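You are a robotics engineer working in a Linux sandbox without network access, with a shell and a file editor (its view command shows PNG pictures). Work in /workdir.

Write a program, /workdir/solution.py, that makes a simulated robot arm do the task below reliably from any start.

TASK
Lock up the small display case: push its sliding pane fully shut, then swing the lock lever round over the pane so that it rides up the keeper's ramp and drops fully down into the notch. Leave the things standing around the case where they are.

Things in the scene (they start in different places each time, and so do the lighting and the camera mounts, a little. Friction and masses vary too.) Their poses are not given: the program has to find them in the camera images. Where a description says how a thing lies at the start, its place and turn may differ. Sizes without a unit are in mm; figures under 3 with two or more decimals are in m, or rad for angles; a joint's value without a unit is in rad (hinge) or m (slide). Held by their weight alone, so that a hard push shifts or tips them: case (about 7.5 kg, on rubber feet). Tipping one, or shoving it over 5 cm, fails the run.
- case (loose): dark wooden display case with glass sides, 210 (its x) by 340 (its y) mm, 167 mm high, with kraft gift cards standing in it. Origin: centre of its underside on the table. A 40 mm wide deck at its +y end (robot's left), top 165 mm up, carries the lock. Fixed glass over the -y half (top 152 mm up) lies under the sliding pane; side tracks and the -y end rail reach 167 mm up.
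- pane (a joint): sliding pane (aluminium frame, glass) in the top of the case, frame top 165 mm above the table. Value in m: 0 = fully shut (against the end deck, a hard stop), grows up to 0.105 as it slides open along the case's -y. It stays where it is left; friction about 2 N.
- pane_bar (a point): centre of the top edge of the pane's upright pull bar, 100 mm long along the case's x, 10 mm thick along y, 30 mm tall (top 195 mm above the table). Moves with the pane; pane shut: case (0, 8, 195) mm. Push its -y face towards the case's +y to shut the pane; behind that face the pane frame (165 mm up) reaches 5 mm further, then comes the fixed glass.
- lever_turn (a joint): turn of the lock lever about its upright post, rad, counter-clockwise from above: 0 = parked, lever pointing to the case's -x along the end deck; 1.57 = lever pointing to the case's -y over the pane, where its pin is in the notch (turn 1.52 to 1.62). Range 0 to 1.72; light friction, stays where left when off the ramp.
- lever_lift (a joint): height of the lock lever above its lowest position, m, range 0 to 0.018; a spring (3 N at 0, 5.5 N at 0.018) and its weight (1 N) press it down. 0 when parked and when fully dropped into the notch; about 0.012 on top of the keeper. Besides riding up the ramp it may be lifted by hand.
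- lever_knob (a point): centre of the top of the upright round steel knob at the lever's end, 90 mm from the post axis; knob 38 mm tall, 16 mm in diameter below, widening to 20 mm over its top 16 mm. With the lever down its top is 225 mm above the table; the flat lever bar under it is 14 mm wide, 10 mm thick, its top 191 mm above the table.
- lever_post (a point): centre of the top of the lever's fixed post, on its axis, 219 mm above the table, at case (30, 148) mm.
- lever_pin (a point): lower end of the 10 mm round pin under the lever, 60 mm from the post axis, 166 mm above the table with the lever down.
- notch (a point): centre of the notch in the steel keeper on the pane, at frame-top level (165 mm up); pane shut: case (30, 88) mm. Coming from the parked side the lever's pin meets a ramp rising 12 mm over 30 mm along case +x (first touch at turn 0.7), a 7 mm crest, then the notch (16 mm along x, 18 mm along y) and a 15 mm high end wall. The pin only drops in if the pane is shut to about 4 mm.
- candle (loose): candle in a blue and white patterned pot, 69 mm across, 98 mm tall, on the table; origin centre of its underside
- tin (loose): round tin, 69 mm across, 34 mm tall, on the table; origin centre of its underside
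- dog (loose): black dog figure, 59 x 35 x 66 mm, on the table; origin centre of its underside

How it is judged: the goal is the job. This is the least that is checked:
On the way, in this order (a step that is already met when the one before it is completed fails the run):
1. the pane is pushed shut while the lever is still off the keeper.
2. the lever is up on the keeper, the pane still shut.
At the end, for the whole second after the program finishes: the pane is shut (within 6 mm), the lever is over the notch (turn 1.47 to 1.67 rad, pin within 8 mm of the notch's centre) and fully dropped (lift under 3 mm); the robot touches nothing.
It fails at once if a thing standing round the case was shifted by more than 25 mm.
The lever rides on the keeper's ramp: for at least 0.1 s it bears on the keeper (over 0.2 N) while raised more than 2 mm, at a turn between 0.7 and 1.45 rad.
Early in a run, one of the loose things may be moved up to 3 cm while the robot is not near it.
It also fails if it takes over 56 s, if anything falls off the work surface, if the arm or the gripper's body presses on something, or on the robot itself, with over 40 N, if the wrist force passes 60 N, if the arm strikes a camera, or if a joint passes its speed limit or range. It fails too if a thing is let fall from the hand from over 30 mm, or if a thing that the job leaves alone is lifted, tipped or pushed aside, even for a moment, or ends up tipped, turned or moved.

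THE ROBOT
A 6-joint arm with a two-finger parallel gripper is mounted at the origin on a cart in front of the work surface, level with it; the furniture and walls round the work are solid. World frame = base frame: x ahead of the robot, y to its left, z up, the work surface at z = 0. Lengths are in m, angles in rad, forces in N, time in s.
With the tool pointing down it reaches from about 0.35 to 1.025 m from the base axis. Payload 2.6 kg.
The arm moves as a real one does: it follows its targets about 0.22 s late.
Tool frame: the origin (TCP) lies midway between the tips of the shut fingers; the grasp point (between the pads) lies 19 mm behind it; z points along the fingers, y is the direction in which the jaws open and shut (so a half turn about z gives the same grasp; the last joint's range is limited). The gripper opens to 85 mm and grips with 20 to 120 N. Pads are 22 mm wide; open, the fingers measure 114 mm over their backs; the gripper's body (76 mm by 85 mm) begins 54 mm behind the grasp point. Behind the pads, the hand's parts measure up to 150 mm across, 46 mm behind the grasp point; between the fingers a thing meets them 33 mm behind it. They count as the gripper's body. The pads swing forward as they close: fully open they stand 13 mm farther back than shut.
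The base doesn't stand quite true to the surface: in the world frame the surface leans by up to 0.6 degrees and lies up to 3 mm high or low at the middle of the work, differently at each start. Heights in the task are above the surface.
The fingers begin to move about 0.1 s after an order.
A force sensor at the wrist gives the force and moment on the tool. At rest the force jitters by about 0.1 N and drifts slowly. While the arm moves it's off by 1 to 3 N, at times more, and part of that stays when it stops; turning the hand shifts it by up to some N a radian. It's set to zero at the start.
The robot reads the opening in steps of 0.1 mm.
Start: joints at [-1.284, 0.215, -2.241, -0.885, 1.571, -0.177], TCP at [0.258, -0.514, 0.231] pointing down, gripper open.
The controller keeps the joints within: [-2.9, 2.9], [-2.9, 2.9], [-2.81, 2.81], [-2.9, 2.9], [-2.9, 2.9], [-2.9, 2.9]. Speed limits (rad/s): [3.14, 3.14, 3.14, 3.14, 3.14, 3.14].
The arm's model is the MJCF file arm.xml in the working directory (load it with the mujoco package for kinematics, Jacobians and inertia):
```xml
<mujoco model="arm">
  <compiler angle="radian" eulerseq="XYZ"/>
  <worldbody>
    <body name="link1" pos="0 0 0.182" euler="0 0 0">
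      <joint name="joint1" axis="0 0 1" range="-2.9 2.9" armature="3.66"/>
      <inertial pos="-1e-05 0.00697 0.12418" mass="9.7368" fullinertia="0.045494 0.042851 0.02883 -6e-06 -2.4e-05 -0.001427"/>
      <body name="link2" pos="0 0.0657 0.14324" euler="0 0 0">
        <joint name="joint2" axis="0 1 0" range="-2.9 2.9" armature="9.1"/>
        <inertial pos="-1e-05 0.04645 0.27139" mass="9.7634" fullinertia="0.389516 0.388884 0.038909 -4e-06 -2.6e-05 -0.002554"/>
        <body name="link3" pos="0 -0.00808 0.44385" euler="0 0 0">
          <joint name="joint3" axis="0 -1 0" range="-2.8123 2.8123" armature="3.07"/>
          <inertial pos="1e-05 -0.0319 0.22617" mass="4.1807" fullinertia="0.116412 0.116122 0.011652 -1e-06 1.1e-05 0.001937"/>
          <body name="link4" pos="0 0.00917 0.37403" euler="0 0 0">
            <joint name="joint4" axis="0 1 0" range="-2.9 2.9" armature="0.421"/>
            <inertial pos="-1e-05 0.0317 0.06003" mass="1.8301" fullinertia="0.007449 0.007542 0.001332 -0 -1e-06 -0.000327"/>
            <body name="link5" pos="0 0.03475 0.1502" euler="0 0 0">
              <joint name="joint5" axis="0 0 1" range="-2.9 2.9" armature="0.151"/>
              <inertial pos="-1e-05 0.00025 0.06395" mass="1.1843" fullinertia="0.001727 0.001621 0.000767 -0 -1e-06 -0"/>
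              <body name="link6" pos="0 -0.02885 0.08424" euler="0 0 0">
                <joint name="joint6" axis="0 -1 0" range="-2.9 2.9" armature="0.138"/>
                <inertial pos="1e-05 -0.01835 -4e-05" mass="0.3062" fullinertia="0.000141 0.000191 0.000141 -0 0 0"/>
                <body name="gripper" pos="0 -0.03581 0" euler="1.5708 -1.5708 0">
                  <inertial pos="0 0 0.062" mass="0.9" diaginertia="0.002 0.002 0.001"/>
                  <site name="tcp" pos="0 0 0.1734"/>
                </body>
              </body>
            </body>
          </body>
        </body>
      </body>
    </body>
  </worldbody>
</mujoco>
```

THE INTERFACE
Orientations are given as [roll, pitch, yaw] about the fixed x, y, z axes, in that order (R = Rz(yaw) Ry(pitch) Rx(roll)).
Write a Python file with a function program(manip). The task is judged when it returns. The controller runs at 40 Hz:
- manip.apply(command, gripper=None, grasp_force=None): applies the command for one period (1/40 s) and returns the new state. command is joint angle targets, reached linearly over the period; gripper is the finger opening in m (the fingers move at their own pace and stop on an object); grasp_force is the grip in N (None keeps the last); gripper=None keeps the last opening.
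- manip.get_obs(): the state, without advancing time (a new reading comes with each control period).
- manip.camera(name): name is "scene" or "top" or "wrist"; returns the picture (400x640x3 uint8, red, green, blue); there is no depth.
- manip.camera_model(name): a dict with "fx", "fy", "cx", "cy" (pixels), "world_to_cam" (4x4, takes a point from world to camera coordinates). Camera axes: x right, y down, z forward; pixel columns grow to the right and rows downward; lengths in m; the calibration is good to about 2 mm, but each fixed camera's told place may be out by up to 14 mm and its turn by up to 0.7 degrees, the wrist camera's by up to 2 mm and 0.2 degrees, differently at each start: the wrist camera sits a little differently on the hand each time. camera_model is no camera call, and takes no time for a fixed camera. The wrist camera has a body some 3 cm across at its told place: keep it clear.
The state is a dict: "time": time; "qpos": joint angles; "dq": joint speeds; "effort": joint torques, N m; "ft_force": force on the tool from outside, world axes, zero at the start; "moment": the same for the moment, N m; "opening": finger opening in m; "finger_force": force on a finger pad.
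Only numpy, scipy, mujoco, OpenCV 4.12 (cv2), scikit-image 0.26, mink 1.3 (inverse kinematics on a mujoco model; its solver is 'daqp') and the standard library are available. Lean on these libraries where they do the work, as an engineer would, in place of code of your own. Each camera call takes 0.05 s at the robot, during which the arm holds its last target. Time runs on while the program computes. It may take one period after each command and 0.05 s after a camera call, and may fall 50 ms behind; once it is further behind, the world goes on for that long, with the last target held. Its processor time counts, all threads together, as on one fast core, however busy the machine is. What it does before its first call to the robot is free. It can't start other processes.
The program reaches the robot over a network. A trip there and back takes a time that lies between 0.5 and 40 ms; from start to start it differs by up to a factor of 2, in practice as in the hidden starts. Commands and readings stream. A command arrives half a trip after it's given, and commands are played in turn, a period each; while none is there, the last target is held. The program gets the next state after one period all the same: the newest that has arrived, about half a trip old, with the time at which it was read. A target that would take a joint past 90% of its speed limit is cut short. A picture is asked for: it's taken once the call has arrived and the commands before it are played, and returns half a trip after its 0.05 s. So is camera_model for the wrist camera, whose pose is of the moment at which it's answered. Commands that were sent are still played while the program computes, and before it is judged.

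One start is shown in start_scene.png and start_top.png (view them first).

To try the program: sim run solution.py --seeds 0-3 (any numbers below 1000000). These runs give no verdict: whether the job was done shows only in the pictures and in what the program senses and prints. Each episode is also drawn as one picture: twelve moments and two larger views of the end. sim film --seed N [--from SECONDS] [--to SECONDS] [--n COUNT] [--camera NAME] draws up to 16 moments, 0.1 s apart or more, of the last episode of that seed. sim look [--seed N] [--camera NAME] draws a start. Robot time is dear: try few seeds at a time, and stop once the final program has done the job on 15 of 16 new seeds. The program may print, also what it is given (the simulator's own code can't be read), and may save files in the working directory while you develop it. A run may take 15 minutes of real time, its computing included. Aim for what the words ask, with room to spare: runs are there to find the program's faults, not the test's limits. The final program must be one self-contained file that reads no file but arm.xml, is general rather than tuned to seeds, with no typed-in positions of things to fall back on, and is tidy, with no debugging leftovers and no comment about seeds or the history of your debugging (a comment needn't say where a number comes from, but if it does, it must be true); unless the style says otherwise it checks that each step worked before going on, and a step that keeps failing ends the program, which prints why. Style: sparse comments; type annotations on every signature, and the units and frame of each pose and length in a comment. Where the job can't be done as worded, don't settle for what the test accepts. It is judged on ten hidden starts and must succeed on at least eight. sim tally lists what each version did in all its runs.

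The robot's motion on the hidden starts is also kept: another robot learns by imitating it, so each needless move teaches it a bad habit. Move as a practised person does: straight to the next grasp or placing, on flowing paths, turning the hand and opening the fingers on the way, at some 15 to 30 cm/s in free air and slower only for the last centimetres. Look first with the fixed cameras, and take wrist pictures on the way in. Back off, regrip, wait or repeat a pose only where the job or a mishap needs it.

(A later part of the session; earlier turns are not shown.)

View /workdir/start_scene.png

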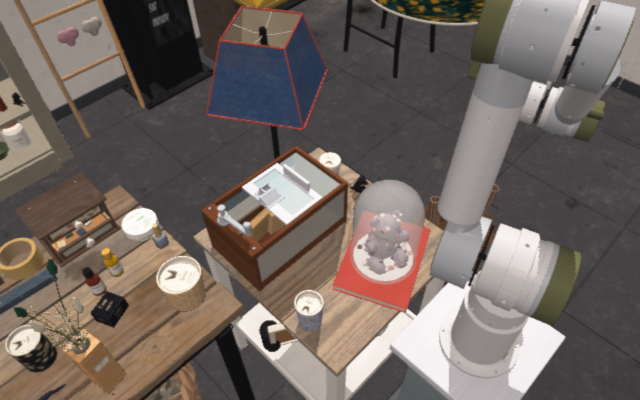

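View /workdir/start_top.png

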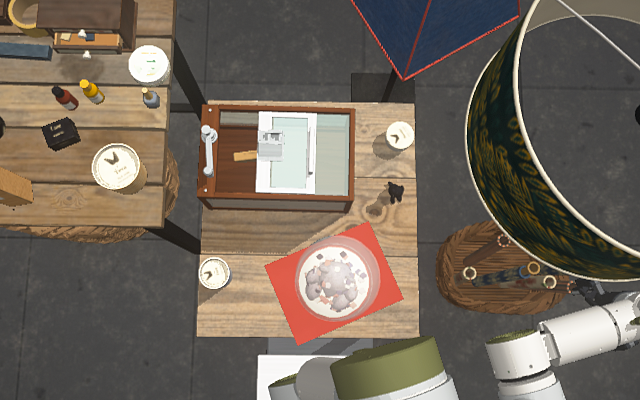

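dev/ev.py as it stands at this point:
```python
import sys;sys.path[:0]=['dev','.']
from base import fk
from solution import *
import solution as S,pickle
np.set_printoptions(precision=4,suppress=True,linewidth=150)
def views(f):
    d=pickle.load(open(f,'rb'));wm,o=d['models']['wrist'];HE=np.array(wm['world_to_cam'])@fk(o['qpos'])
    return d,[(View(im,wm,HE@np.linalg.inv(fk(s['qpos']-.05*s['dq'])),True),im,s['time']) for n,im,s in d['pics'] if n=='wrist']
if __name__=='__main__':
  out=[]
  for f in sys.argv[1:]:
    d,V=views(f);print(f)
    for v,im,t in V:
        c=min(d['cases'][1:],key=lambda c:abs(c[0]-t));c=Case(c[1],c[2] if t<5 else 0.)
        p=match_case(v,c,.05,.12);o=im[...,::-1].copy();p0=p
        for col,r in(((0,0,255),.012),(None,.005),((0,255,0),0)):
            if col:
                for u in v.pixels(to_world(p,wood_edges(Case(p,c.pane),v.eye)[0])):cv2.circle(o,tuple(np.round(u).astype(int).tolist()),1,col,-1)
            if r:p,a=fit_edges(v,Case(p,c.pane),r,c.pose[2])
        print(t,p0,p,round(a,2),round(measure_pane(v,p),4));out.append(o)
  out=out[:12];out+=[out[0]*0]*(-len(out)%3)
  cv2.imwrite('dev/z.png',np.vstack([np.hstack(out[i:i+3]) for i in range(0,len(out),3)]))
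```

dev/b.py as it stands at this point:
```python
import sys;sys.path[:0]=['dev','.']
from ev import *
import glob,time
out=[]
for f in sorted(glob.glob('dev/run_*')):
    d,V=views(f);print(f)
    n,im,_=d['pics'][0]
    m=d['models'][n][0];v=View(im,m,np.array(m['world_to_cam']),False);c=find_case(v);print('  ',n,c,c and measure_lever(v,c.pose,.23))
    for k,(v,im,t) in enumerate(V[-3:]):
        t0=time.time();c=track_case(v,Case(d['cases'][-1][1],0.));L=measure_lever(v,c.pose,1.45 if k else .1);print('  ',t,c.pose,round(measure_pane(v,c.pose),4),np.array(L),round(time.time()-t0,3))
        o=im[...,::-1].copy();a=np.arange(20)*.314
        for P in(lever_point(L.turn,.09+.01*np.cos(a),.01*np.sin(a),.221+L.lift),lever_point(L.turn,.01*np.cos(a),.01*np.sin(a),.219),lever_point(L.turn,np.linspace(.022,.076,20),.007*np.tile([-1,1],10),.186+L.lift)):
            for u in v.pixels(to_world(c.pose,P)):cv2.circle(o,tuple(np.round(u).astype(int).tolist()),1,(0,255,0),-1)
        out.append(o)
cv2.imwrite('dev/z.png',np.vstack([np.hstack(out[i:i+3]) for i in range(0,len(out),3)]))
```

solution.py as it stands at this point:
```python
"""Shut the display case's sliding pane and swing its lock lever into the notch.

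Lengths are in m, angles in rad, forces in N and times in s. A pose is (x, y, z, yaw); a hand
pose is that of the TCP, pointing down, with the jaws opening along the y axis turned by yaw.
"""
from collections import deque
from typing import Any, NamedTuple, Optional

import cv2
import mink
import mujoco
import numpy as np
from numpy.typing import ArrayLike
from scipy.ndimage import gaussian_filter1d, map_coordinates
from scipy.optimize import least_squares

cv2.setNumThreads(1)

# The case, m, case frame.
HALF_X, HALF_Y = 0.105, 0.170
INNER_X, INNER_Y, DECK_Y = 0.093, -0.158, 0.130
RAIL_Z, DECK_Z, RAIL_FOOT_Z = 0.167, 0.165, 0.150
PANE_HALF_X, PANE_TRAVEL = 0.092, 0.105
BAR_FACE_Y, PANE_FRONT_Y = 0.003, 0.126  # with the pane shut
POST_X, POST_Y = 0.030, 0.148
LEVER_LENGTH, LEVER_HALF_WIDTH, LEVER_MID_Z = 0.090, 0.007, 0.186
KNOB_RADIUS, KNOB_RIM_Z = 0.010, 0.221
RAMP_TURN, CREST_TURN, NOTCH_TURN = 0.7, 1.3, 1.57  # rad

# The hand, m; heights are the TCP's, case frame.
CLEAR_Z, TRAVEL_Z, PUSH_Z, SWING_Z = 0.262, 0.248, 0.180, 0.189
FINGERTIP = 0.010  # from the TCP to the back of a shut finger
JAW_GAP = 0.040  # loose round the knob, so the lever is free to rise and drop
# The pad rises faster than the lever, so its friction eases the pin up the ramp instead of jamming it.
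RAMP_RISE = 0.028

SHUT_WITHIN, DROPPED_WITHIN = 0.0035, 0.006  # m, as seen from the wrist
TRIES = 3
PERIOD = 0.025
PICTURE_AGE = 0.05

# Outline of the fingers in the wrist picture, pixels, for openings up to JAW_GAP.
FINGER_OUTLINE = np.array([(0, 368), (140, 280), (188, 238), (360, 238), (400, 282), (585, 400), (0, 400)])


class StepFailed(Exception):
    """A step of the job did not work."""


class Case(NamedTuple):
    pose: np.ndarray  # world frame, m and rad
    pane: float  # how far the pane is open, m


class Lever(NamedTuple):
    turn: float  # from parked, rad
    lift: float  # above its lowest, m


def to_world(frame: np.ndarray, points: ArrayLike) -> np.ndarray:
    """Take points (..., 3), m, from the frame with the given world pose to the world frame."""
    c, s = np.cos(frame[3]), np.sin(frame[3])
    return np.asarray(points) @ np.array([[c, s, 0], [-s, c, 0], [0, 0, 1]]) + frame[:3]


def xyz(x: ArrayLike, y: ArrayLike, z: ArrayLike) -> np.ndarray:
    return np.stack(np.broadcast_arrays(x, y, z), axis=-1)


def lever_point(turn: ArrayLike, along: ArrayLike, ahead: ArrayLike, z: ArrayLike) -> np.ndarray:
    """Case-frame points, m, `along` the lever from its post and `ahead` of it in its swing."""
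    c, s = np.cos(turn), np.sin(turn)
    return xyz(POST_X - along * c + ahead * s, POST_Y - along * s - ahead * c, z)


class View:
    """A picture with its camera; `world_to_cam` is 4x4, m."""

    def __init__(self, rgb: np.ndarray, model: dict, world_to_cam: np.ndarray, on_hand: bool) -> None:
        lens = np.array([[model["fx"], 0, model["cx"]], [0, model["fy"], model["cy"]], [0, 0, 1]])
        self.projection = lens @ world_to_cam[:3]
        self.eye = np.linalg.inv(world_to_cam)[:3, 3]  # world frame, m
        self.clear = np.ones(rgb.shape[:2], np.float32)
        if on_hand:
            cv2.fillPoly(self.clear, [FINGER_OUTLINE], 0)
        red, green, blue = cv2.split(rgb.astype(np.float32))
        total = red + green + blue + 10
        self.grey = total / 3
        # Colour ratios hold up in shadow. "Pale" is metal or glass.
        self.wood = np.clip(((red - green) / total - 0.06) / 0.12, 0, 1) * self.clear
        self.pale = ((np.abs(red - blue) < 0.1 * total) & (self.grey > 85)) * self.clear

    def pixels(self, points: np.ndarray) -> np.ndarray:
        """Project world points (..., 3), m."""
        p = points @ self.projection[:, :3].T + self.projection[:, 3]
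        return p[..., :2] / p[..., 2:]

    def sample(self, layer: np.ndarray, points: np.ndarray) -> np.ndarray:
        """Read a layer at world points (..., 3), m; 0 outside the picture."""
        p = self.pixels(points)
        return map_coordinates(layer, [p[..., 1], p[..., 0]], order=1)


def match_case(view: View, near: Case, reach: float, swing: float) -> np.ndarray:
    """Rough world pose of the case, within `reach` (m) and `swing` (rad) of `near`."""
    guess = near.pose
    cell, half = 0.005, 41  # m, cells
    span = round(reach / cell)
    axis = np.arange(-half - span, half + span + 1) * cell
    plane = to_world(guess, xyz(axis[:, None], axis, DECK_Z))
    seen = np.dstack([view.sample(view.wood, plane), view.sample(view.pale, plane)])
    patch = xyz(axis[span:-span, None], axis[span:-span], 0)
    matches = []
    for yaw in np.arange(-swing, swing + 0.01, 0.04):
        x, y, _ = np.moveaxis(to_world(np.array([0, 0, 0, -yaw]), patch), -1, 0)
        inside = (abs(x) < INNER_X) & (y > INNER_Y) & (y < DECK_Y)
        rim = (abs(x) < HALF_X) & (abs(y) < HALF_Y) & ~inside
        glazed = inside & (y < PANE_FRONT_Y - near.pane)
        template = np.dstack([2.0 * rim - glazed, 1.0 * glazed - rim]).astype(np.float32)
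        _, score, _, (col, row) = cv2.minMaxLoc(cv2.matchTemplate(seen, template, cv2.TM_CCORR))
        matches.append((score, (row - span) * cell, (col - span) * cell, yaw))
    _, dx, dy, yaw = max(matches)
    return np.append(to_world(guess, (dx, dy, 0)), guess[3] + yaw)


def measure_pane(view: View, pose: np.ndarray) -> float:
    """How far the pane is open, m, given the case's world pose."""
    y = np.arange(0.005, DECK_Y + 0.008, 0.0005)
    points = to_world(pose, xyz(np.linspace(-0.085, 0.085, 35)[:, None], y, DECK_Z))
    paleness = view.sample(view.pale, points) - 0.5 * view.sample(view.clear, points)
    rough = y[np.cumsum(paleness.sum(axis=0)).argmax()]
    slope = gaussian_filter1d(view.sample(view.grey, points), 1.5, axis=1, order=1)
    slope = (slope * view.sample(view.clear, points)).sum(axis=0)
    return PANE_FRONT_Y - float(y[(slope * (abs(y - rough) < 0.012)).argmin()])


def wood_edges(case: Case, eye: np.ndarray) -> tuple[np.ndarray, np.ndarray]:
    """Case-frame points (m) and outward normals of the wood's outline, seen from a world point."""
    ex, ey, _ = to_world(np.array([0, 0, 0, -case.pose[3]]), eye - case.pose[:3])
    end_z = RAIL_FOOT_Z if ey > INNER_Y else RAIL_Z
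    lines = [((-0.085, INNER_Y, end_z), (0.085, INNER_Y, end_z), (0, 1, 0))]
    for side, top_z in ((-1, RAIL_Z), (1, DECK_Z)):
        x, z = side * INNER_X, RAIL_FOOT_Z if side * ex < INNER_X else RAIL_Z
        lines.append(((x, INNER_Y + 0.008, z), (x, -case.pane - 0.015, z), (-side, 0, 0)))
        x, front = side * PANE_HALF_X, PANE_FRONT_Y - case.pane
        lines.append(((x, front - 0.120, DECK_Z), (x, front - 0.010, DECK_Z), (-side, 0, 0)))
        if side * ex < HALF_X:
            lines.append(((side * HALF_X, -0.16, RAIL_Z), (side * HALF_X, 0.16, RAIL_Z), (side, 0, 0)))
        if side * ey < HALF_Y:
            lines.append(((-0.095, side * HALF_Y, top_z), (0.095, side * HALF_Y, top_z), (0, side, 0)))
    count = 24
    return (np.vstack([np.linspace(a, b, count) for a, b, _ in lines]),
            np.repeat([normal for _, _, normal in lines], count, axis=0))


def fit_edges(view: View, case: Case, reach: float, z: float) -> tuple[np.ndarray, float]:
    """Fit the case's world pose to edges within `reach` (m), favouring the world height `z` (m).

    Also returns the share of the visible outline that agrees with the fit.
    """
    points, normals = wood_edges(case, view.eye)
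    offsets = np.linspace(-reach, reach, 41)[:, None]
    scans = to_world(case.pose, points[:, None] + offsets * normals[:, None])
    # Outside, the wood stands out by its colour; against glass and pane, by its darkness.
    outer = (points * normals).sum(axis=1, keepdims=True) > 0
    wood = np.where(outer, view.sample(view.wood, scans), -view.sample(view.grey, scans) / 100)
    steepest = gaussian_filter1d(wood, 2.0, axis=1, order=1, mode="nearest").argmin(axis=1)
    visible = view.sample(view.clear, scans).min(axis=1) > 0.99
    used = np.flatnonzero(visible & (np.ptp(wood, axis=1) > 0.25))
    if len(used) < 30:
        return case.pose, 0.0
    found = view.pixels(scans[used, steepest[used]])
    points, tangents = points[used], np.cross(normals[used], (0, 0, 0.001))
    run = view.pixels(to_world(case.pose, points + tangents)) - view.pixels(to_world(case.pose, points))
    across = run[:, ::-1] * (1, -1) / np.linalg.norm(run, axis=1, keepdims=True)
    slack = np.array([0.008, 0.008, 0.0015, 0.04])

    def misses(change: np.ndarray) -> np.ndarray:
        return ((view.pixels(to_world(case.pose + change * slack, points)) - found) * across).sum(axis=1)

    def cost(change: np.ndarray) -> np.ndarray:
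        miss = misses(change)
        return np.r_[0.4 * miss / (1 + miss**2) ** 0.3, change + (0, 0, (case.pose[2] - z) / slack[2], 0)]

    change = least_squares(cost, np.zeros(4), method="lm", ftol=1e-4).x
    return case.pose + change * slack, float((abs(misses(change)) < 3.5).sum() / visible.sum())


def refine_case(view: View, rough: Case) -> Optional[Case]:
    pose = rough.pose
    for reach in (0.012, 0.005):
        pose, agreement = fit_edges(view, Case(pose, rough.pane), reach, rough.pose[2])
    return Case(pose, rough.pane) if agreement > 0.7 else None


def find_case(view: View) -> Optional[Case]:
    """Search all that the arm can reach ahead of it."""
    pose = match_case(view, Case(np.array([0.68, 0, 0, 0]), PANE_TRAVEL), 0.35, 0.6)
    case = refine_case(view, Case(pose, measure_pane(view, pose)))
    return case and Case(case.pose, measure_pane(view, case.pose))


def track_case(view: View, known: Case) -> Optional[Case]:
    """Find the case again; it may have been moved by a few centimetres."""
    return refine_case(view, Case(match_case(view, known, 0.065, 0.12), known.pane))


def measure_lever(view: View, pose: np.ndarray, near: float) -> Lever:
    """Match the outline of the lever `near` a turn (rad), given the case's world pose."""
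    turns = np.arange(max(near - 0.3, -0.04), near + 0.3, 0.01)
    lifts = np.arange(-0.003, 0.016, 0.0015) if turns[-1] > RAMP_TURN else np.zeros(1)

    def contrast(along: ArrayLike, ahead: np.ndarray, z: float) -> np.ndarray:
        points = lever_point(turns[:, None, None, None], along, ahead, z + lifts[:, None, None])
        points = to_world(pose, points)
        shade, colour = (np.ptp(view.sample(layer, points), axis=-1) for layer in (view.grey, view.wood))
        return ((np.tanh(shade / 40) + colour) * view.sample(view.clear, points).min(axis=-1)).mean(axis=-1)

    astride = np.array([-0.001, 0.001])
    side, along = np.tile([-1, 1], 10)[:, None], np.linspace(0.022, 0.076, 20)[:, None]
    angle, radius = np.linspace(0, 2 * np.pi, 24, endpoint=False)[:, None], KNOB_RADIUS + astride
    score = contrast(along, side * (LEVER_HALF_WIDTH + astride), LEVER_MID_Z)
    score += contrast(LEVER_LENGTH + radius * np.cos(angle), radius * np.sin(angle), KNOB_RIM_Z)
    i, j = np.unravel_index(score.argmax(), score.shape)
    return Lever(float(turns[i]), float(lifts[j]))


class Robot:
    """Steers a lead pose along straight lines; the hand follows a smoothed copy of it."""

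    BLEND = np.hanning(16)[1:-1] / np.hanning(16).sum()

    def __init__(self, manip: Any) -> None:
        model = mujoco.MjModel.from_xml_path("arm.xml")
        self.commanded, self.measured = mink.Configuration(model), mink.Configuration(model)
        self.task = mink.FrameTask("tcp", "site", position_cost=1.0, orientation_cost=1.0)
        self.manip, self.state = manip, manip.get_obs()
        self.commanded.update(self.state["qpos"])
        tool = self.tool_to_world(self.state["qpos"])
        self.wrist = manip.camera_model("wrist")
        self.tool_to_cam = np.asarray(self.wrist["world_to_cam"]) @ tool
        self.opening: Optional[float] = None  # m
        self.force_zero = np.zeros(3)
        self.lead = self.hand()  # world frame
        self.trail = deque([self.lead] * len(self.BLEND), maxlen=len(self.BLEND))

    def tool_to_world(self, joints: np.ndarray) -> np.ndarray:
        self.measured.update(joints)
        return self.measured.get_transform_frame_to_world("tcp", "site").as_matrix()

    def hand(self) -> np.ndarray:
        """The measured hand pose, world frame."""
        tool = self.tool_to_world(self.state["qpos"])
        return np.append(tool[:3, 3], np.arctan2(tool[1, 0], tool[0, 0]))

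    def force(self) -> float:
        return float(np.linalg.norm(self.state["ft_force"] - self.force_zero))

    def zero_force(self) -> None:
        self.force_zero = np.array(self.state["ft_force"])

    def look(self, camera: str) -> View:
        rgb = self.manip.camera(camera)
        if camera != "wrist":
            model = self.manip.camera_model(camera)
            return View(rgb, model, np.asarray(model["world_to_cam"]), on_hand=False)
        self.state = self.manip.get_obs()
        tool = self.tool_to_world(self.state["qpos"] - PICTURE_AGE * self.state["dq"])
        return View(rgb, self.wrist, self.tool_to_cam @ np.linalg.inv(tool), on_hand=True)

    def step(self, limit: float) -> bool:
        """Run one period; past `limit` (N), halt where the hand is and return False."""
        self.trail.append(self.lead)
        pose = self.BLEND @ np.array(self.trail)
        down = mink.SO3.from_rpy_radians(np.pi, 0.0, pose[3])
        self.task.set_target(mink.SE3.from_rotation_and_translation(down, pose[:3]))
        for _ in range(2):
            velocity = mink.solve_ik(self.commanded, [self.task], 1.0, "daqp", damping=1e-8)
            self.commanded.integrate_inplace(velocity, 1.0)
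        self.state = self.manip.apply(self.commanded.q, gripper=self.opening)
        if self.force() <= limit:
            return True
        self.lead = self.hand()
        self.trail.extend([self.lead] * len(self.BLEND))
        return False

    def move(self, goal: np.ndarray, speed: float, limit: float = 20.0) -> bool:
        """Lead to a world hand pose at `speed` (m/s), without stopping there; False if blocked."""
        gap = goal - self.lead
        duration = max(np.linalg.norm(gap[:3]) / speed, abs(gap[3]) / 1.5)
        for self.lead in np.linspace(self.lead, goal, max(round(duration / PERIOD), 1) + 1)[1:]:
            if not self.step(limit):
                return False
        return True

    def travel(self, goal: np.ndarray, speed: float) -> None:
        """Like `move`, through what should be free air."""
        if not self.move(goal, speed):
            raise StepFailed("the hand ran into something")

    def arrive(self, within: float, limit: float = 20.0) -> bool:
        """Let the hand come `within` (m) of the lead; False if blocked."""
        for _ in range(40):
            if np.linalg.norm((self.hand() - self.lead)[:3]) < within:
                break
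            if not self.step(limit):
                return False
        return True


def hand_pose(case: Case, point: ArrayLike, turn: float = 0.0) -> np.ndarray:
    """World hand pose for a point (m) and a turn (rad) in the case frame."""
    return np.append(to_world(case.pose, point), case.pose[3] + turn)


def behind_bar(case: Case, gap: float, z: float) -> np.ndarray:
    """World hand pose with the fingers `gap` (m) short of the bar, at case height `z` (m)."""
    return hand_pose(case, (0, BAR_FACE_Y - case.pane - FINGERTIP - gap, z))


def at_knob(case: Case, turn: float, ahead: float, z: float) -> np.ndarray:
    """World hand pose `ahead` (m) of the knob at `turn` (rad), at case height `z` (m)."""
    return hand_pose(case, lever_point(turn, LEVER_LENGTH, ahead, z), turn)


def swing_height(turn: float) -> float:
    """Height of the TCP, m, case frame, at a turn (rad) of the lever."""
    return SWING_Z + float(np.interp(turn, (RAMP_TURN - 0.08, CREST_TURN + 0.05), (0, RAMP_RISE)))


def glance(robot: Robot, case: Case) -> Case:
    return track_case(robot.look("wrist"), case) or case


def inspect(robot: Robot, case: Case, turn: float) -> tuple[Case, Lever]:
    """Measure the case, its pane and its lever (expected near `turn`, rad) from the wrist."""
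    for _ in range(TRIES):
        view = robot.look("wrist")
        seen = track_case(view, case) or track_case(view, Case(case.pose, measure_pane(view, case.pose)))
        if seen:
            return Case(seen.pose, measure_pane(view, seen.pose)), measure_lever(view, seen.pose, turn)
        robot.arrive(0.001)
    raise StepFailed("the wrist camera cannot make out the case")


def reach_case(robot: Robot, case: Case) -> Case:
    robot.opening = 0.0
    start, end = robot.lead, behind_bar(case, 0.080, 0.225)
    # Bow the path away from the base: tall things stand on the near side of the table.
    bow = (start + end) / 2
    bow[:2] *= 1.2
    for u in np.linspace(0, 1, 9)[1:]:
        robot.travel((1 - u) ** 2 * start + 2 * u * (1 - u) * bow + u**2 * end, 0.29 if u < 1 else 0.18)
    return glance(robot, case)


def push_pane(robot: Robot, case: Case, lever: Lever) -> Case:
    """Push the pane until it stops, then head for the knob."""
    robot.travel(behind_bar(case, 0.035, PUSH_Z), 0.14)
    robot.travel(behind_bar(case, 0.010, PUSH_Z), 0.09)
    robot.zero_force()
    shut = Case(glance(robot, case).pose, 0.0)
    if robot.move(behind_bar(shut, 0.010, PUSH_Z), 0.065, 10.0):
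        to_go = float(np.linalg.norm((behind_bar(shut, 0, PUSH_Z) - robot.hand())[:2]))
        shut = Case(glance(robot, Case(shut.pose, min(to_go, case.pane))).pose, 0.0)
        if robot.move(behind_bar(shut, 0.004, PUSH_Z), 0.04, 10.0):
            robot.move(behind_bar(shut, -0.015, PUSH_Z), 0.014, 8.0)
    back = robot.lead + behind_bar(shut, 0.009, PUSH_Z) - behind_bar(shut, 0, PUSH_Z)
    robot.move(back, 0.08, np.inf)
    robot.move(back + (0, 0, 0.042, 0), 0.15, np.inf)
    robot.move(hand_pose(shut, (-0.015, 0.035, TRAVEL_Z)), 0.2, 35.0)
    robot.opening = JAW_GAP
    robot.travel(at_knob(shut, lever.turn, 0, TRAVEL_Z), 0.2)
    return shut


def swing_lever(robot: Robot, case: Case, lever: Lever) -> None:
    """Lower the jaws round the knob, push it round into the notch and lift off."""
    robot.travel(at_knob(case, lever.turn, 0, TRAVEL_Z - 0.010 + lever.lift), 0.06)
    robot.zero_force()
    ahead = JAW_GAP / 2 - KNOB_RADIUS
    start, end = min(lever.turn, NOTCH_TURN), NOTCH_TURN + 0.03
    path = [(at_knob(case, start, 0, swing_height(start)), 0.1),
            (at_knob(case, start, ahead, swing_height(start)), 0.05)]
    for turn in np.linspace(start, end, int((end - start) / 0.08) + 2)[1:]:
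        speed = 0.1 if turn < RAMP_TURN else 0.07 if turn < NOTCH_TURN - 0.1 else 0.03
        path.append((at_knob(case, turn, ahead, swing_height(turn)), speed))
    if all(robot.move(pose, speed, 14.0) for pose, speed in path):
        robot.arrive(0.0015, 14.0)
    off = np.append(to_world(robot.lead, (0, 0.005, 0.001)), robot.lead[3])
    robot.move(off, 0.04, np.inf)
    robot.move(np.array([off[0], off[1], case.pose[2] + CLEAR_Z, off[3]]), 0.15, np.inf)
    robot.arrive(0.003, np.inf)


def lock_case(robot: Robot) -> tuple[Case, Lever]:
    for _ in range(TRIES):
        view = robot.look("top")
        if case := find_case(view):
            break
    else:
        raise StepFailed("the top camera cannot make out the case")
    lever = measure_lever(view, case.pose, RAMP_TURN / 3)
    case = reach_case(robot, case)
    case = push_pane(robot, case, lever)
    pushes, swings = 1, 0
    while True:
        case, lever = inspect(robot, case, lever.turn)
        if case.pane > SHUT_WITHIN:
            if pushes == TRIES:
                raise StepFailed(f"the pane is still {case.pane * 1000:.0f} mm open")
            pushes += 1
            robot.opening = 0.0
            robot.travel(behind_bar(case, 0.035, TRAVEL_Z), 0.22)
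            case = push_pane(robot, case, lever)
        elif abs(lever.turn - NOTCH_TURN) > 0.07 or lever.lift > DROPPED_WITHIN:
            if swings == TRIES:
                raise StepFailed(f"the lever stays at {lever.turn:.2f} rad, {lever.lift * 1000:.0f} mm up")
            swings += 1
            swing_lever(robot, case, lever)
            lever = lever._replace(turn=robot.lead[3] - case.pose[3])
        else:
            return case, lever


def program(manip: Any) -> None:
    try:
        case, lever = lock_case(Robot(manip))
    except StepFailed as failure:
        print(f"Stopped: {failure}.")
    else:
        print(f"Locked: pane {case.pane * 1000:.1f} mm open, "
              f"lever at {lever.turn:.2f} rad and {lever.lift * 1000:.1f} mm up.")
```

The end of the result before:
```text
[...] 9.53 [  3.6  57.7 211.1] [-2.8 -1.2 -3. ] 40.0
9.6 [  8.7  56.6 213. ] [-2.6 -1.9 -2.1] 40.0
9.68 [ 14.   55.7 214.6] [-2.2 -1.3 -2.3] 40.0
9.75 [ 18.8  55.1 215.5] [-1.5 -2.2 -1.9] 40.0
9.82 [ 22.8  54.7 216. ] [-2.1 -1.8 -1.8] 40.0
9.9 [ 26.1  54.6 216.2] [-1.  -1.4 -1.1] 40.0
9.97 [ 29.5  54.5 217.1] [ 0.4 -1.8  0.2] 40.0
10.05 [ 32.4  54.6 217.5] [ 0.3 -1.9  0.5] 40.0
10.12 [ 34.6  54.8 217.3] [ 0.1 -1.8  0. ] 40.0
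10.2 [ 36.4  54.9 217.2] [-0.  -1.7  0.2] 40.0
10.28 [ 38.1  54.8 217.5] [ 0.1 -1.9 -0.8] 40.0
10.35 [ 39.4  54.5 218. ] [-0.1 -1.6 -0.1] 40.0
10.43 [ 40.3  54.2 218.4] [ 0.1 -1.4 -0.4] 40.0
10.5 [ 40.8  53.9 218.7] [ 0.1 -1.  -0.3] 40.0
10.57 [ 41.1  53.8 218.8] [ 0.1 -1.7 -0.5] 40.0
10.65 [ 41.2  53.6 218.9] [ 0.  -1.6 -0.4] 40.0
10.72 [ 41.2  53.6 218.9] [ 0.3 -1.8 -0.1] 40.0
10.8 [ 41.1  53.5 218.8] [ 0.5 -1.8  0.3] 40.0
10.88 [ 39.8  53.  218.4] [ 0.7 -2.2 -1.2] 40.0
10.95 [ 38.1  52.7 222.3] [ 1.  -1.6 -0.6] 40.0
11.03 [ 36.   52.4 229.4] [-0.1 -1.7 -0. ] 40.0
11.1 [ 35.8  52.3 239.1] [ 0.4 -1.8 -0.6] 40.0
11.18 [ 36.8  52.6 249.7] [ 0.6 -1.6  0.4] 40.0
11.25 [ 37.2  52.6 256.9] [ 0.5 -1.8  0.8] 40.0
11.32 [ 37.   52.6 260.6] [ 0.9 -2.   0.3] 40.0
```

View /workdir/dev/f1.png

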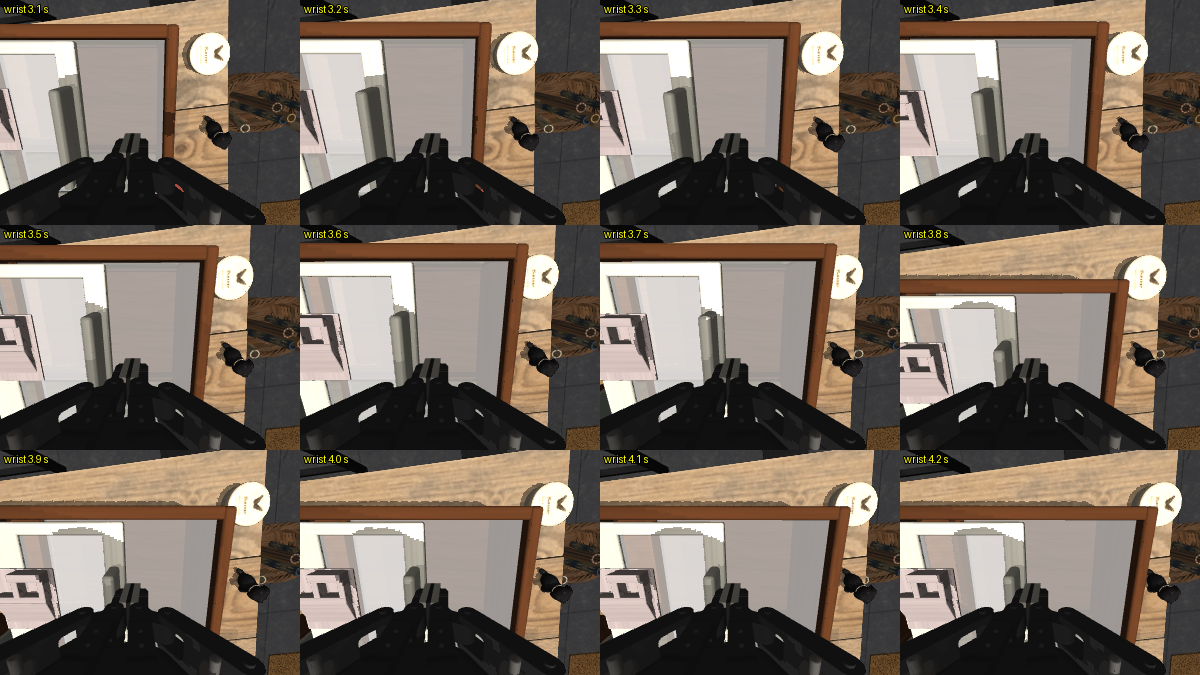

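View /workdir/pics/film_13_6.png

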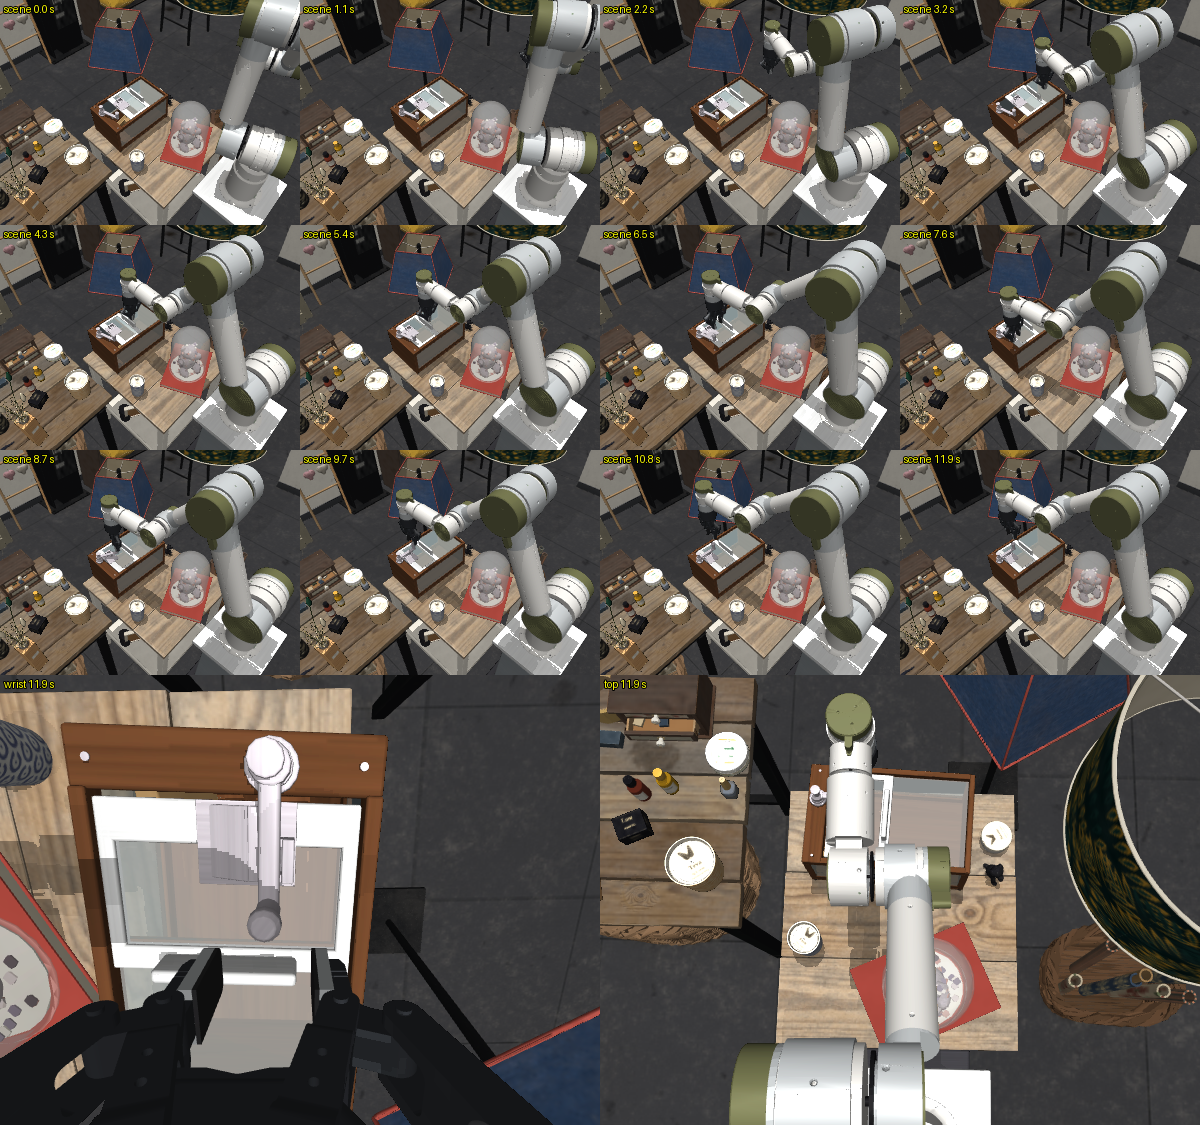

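```bash
cd /workdir; python - <<'E'
s=open('solution.py').read()
def r(a,b,n=1):
    global s
    assert s.count(a)==n,(a,s.count(a))
    s=s.replace(a,b)
r("0.29 if u < 1 else 0.18","0.19")
a=s.index("def push_pane");b=s.index("def swing_lever")
s=s[:a]+'''def push_pane(robot: Robot, case: Case) -> Case:
    """Come down behind the bar and push until something stops the hand."""
    robot.zero_force()
    if not (robot.move(behind_bar(case, 0.035, PUSH_Z), 0.14, 10.0)
            and robot.move(behind_bar(case, 0.010, PUSH_Z), 0.09, 10.0)):
        return case
    robot.zero_force()
    shut = Case(glance(robot, case).pose, 0.0)
    if robot.move(behind_bar(shut, 0.010, PUSH_Z), 0.065, 10.0):
        forward = hand_pose(shut, (0, 1, 0)) - shut.pose
        pane = min((behind_bar(shut, 0, PUSH_Z) - robot.hand()) @ forward, case.pane)
        shut = Case(glance(robot, Case(shut.pose, pane)).pose, 0.0)
        stop = robot.lead + forward * ((behind_bar(shut, 0, PUSH_Z) - robot.lead) @ forward)
        if robot.move(stop - 0.004 * forward, 0.04, 10.0):
            robot.move(stop + 0.015 * forward, 0.014, 8.0)
    return shut


def reach_knob(robot: Robot, case: Case, lever: Lever) -> None:
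    """Leave the bar, clear it and head for a place above the knob."""
    back = np.append(to_world(robot.lead, (0, -0.009, 0.002)), robot.lead[3])
    robot.move(back, 0.08, np.inf)
    robot.move(back + (0, 0, 0.040, 0), 0.15, np.inf)
    robot.move(hand_pose(case, (-0.015, 0.035, TRAVEL_Z)), 0.2, 35.0)
    robot.opening = JAW_GAP
    robot.travel(at_knob(case, lever.turn, 0, TRAVEL_Z), 0.2)


'''+s[b:]
r("    case = push_pane(robot, case, lever)\n    pushes","    case = push_pane(robot, case)\n    reach_knob(robot, case, lever)\n    pushes")
r("            case = push_pane(robot, case, lever)\n","            case = push_pane(robot, case)\n            reach_knob(robot, case, lever)\n")
r("robot.arrive(0.0015, 14.0)","robot.arrive(0.003, 14.0)")
r('''            raise StepFailed("the hand ran''','''            self.step(np.inf)
            raise StepFailed("the hand ran''')
r('''past `limit` (N), halt where the hand is and return False''','''past `limit` (N), pull the lead back to the hand and return False''')
r('"Locked: pane','"Locked. As seen from the wrist: pane')
open('solution.py','w').write(s)
E
cat > dev/fault.py <<'E'

_pp=push_pane;_ins=inspect;_sw=swing_lever;_n=dict(p=0,i=0,s=0)
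def push_pane(robot,case):
    _n['p']+=1
    if _n['p']>1:return _pp(robot,case)
    robot.move(behind_bar(case,.035,PUSH_Z),.14);robot.move(behind_bar(case,.01,PUSH_Z),.09);shut=Case(glance(robot,case).pose,0.)
    robot.move(behind_bar(shut,SHORT,PUSH_Z),.05);robot.arrive(.001);return shut
def inspect(robot,case,turn):
    _n['i']+=1;c,l=_ins(robot,case,turn)
    return (Case(c.pose,0.) if HIDE and _n['i']==1 else c),l
def swing_lever(robot,case,lever):
    global NOTCH_TURN
    _n['s']+=1
    if _n['s']==1 and not HIDE:NOTCH_TURN=1.33
    _sw(robot,case,lever);NOTCH_TURN=1.57
E
(cat solution.py; echo "SHORT=.02;HIDE=False"; cat dev/fault.py dev/tail.py) > dev/fa.py
(cat solution.py; echo "SHORT=.008;HIDE=True"; cat dev/fault.py dev/tail.py) > dev/fb.py
(sim run dev/fa.py --seeds 9; sim run dev/fb.py --seeds 10) | sed 's/Case(pose=array//'
```

```text
seed 9: ran (19.87 s, 0.13 s of it while the program computed)
  peaks (forces smoothed over 0.04 s; joint_speed as a share of its limit): {'wrist_N': 9.87, 'joint_speed': 0.37}
  printed:
    0.14 measure_pane 0.08250000000000005
    0.14 measure_pane 0.08350000000000003
    0.14 find_case ([ 0.6008,  0.0765, -0.0003,  0.1673]), pane=0.08350000000000003)
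    0.14 measure_lever Lever(turn=0.1, lift=0.0)
    3.26 track_case ([ 0.6062,  0.0793, -0.0005,  0.1648]), pane=0.08350000000000003)
    4.08 track_case ([ 0.604 ,  0.079 , -0.0009,  0.1703]), pane=0.08350000000000003)
    7.47 track_case ([0.6024, 0.0767, 0.0006, 0.1725]), pane=0.0)
    7.47 measure_pane 0.015500000000000083
    7.47 measure_lever Lever(turn=0.030000000000000006, lift=0.0)
    9.23 track_case ([0.6037, 0.0771, 0.0001, 0.1695]), pane=0.015500000000000083)
    9.54 track_case ([ 0.6039,  0.0782, -0.0004,  0.1712]), pane=0.015500000000000083)
    11.75 track_case ([0.6031, 0.0754, 0.0008, 0.1716]), pane=0.0)
    11.75 measure_pane -0.0019999999999998908
    11.75 measure_lever Lever(turn=0.040000000000000015, lift=0.0)
    15.79 track_case ([ 0.6059,  0.0784, -0.0016,  0.1624]), pane=-0.0019999999999998908)
    15.79 measure_pane 1.1102230246251565e-16
    15.79 measure_lever Lever(turn=1.33, lift=0.0)
    18.51 track_case ([ 0.6058,  0.079 , -0.0028,  0.161 ]), pane=1.1102230246251565e-16)
    18.51 measure_pane 0.0005000000000001115
    18.51 measure_lever Lever(turn=1.6100000000000003, lift=-0.003)
    Locked. As seen from the wrist: pane 0.5 mm open, lever at 1.61 rad and -3.0 mm up.
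    dev/run_6008_764.pkl
seed 9 drawn, picture: /workdir/pics/film_14_9.png
1 run
seed 10: ran (17.49 s, 0.06 s of it while the program computed)
  peaks (forces smoothed over 0.04 s; joint_speed as a share of its limit): {'wrist_N': 12.49, 'joint_speed': 0.47}
  printed:
    0.12 measure_pane 0.08650000000000004
    0.12 measure_pane 0.08700000000000002
    0.12 find_case ([ 0.6299,  0.0949, -0.0005, -0.1011]), pane=0.08700000000000002)
    0.12 measure_lever Lever(turn=0.06000000000000002, lift=0.0)
    3.22 track_case ([ 0.6303,  0.0904, -0.0003, -0.102 ]), pane=0.08700000000000002)
    3.98 track_case ([ 0.6353,  0.0709, -0.0005, -0.0935]), pane=0.08700000000000002)
    7.22 track_case ([ 0.6348,  0.0698,  0.0013, -0.0984]), pane=0.0)
    7.22 measure_pane 0.004000000000000101
    7.22 measure_lever Lever(turn=0.010000000000000009, lift=0.0)
    11.54 track_case ([ 0.6367,  0.0685, -0.0008, -0.105 ]), pane=0.0)
    11.54 measure_pane 0.004000000000000101
    11.54 measure_lever Lever(turn=1.5400000000000003, lift=-0.0015)
    13.43 track_case ([ 0.6357,  0.0711, -0.0012, -0.0977]), pane=0.004000000000000101)
    13.6 track_case ([ 0.6357,  0.0686, -0.0017, -0.0983]), pane=0.004000000000000101)
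    16.18 track_case ([ 0.6352,  0.0694, -0.0015, -0.1122]), pane=0.0)
    16.18 measure_pane 1.1102230246251565e-16
    16.18 measure_lever Lever(turn=1.5700000000000005, lift=0.0045)
    Locked. As seen from the wrist: pane 0.0 mm open, lever at 1.57 rad and 4.5 mm up.
    dev/run_6299_948.pkl
seed 10 drawn, picture: /workdir/pics/film_15_10.png
1 run
```

```bash
cd /workdir; cat > dev/b.py <<'E'
import sys;sys.path[:0]=['dev','.']
from ev import *
import glob,time
out=[]
for f in (sys.argv[1:] or sorted(glob.glob('dev/run_*'))):
    d,V=views(f)
    for v,im,t in V[3:]:
        if t<8.9 or (v.eye[2]<.38 and t!=V[-1][2]) or (len(sys.argv)>1 and t!=V[-1][2]):continue
        c=track_case(v,Case(d['cases'][-1][1],0.));L=measure_lever(v,c.pose,1.45)
        if '6008' in f and t<12:continue
        o=cv2.resize(im[...,::-1],None,fx=3,fy=3,interpolation=cv2.INTER_CUBIC);a=np.arange(20)*.314
        U=v.pixels(to_world(c.pose,lever_point(L.turn,.09+S.KNOB_RADIUS*np.cos(a),S.KNOB_RADIUS*np.sin(a),KNOB_RIM_Z+L.lift)))*3+1
        for u in U:cv2.circle(o,tuple(np.round(u).astype(int).tolist()),1,(0,255,0),-1)
        o=cv2.getRectSubPix(o,(300,300),tuple(U.mean(0)));cv2.putText(o,f"{f[8:12]} {L.turn:.2f} {L.lift*1e3:.1f}",(5,20),0,.7,(0,0,255),2);out.append(o)
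out+=[out[0]*0]*(-len(out)%5)
cv2.imwrite('dev/z.png',np.vstack([np.hstack(out[i:i+5]) for i in range(0,len(out),5)]))
E
python dev/b.py
```

View /workdir/dev/z.png

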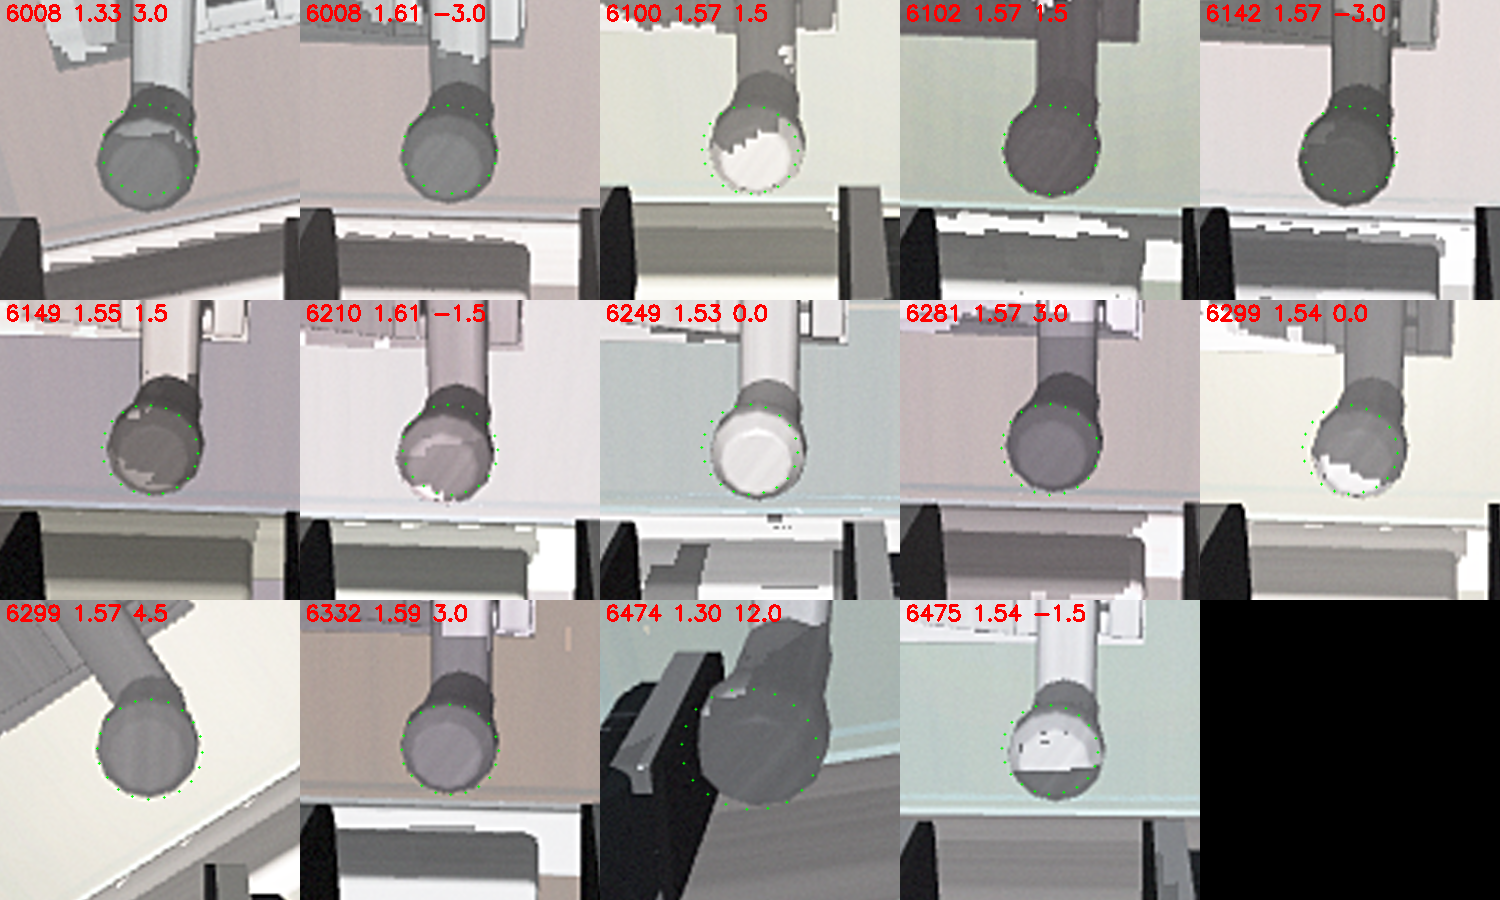

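```bash
cd /workdir; python - <<'E'
s=open('solution.py').read()
def r(a,b,n=1):
    global s
    assert s.count(a)==n,(a,s.count(a))
    s=s.replace(a,b)
r("    angle, radius = np.linspace(0, 2 * np.pi, 24, endpoint=False)[:, None], KNOB_RADIUS + astride","    # Only the knob's far side is a clean outline; the near side merges with the bar.\n    angle, radius = np.linspace(-1.5, 1.5, 20)[:, None], KNOB_RADIUS + astride / 2")
r("0.010, 0.221","0.010, 0.223")
r("np.arange(-0.003, 0.016, 0.0015)","np.arange(-0.0045, 0.016, 0.0015)")
open('solution.py','w').write(s)
E
python dev/b.py
```

View /workdir/dev/z.png

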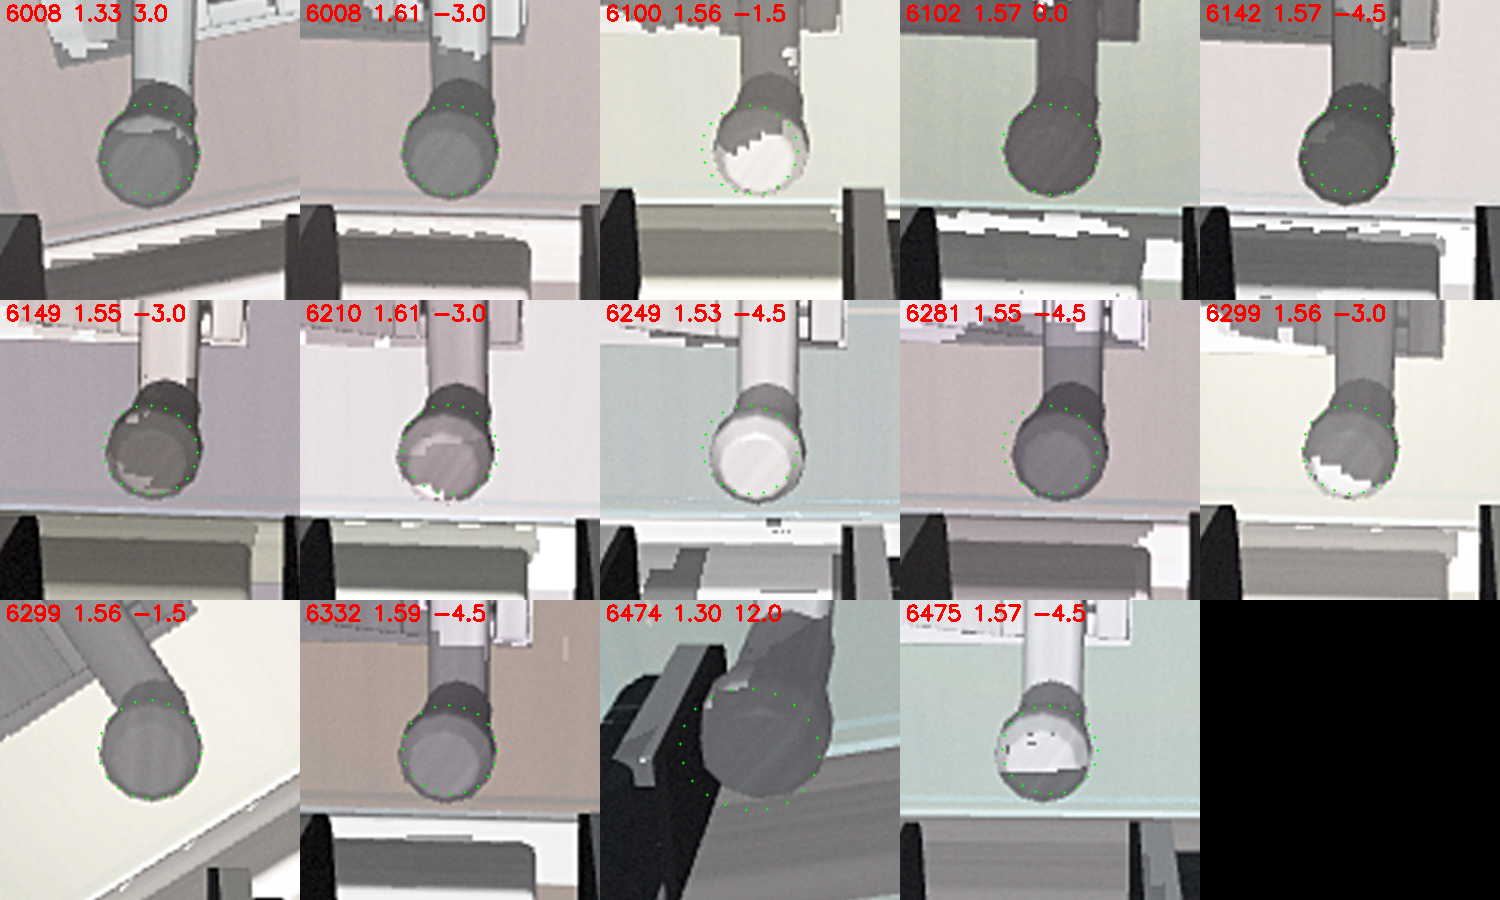

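```bash
cd /workdir; python - <<'E'
import re
s=open('solution.py').read()
def r(a,b,n=1):
    global s
    assert s.count(a)==n,(a,s.count(a))
    s=s.replace(a,b)
a=s.index("# Outline of the fingers");b=s.index("\n\nclass StepFailed")
s=s[:a]+'''# What the fingers hide of the wrist picture, pixels: at any opening up to JAW_GAP, and at JAW_GAP.
FINGERS = [(0, 368), (140, 280), (188, 238), (360, 238), (400, 282), (585, 400), (0, 400)]
OPEN_FINGERS = FINGERS[:3] + [(250, 238), (250, 320), (310, 320), (310, 238)] + FINGERS[3:]
'''+s[b:]
r("on_hand: bool","hidden: list")
r("`world_to_cam` is 4x4, m.","`world_to_cam` is 4x4, m, and `hidden` a polygon, pixels.")
r("        if on_hand:\n            cv2.fillPoly(self.clear, [FINGER_OUTLINE], 0)","        if hidden:\n            cv2.fillPoly(self.clear, [np.array(hidden)], 0)")
r("on_hand=False","[]")
r("        return View(rgb, self.wrist,",'        hidden = OPEN_FINGERS if self.state["opening"] > 0.8 * JAW_GAP else FINGERS\n        return View(rgb, self.wrist,')
r("on_hand=True","hidden")
open('solution.py','w').write(s)
E
sed -i "s/)),True),im/)),OPEN_FINGERS if s['opening']>.032 else FINGERS),im/" dev/ev.py
python dev/b.py
```

View /workdir/dev/z.png

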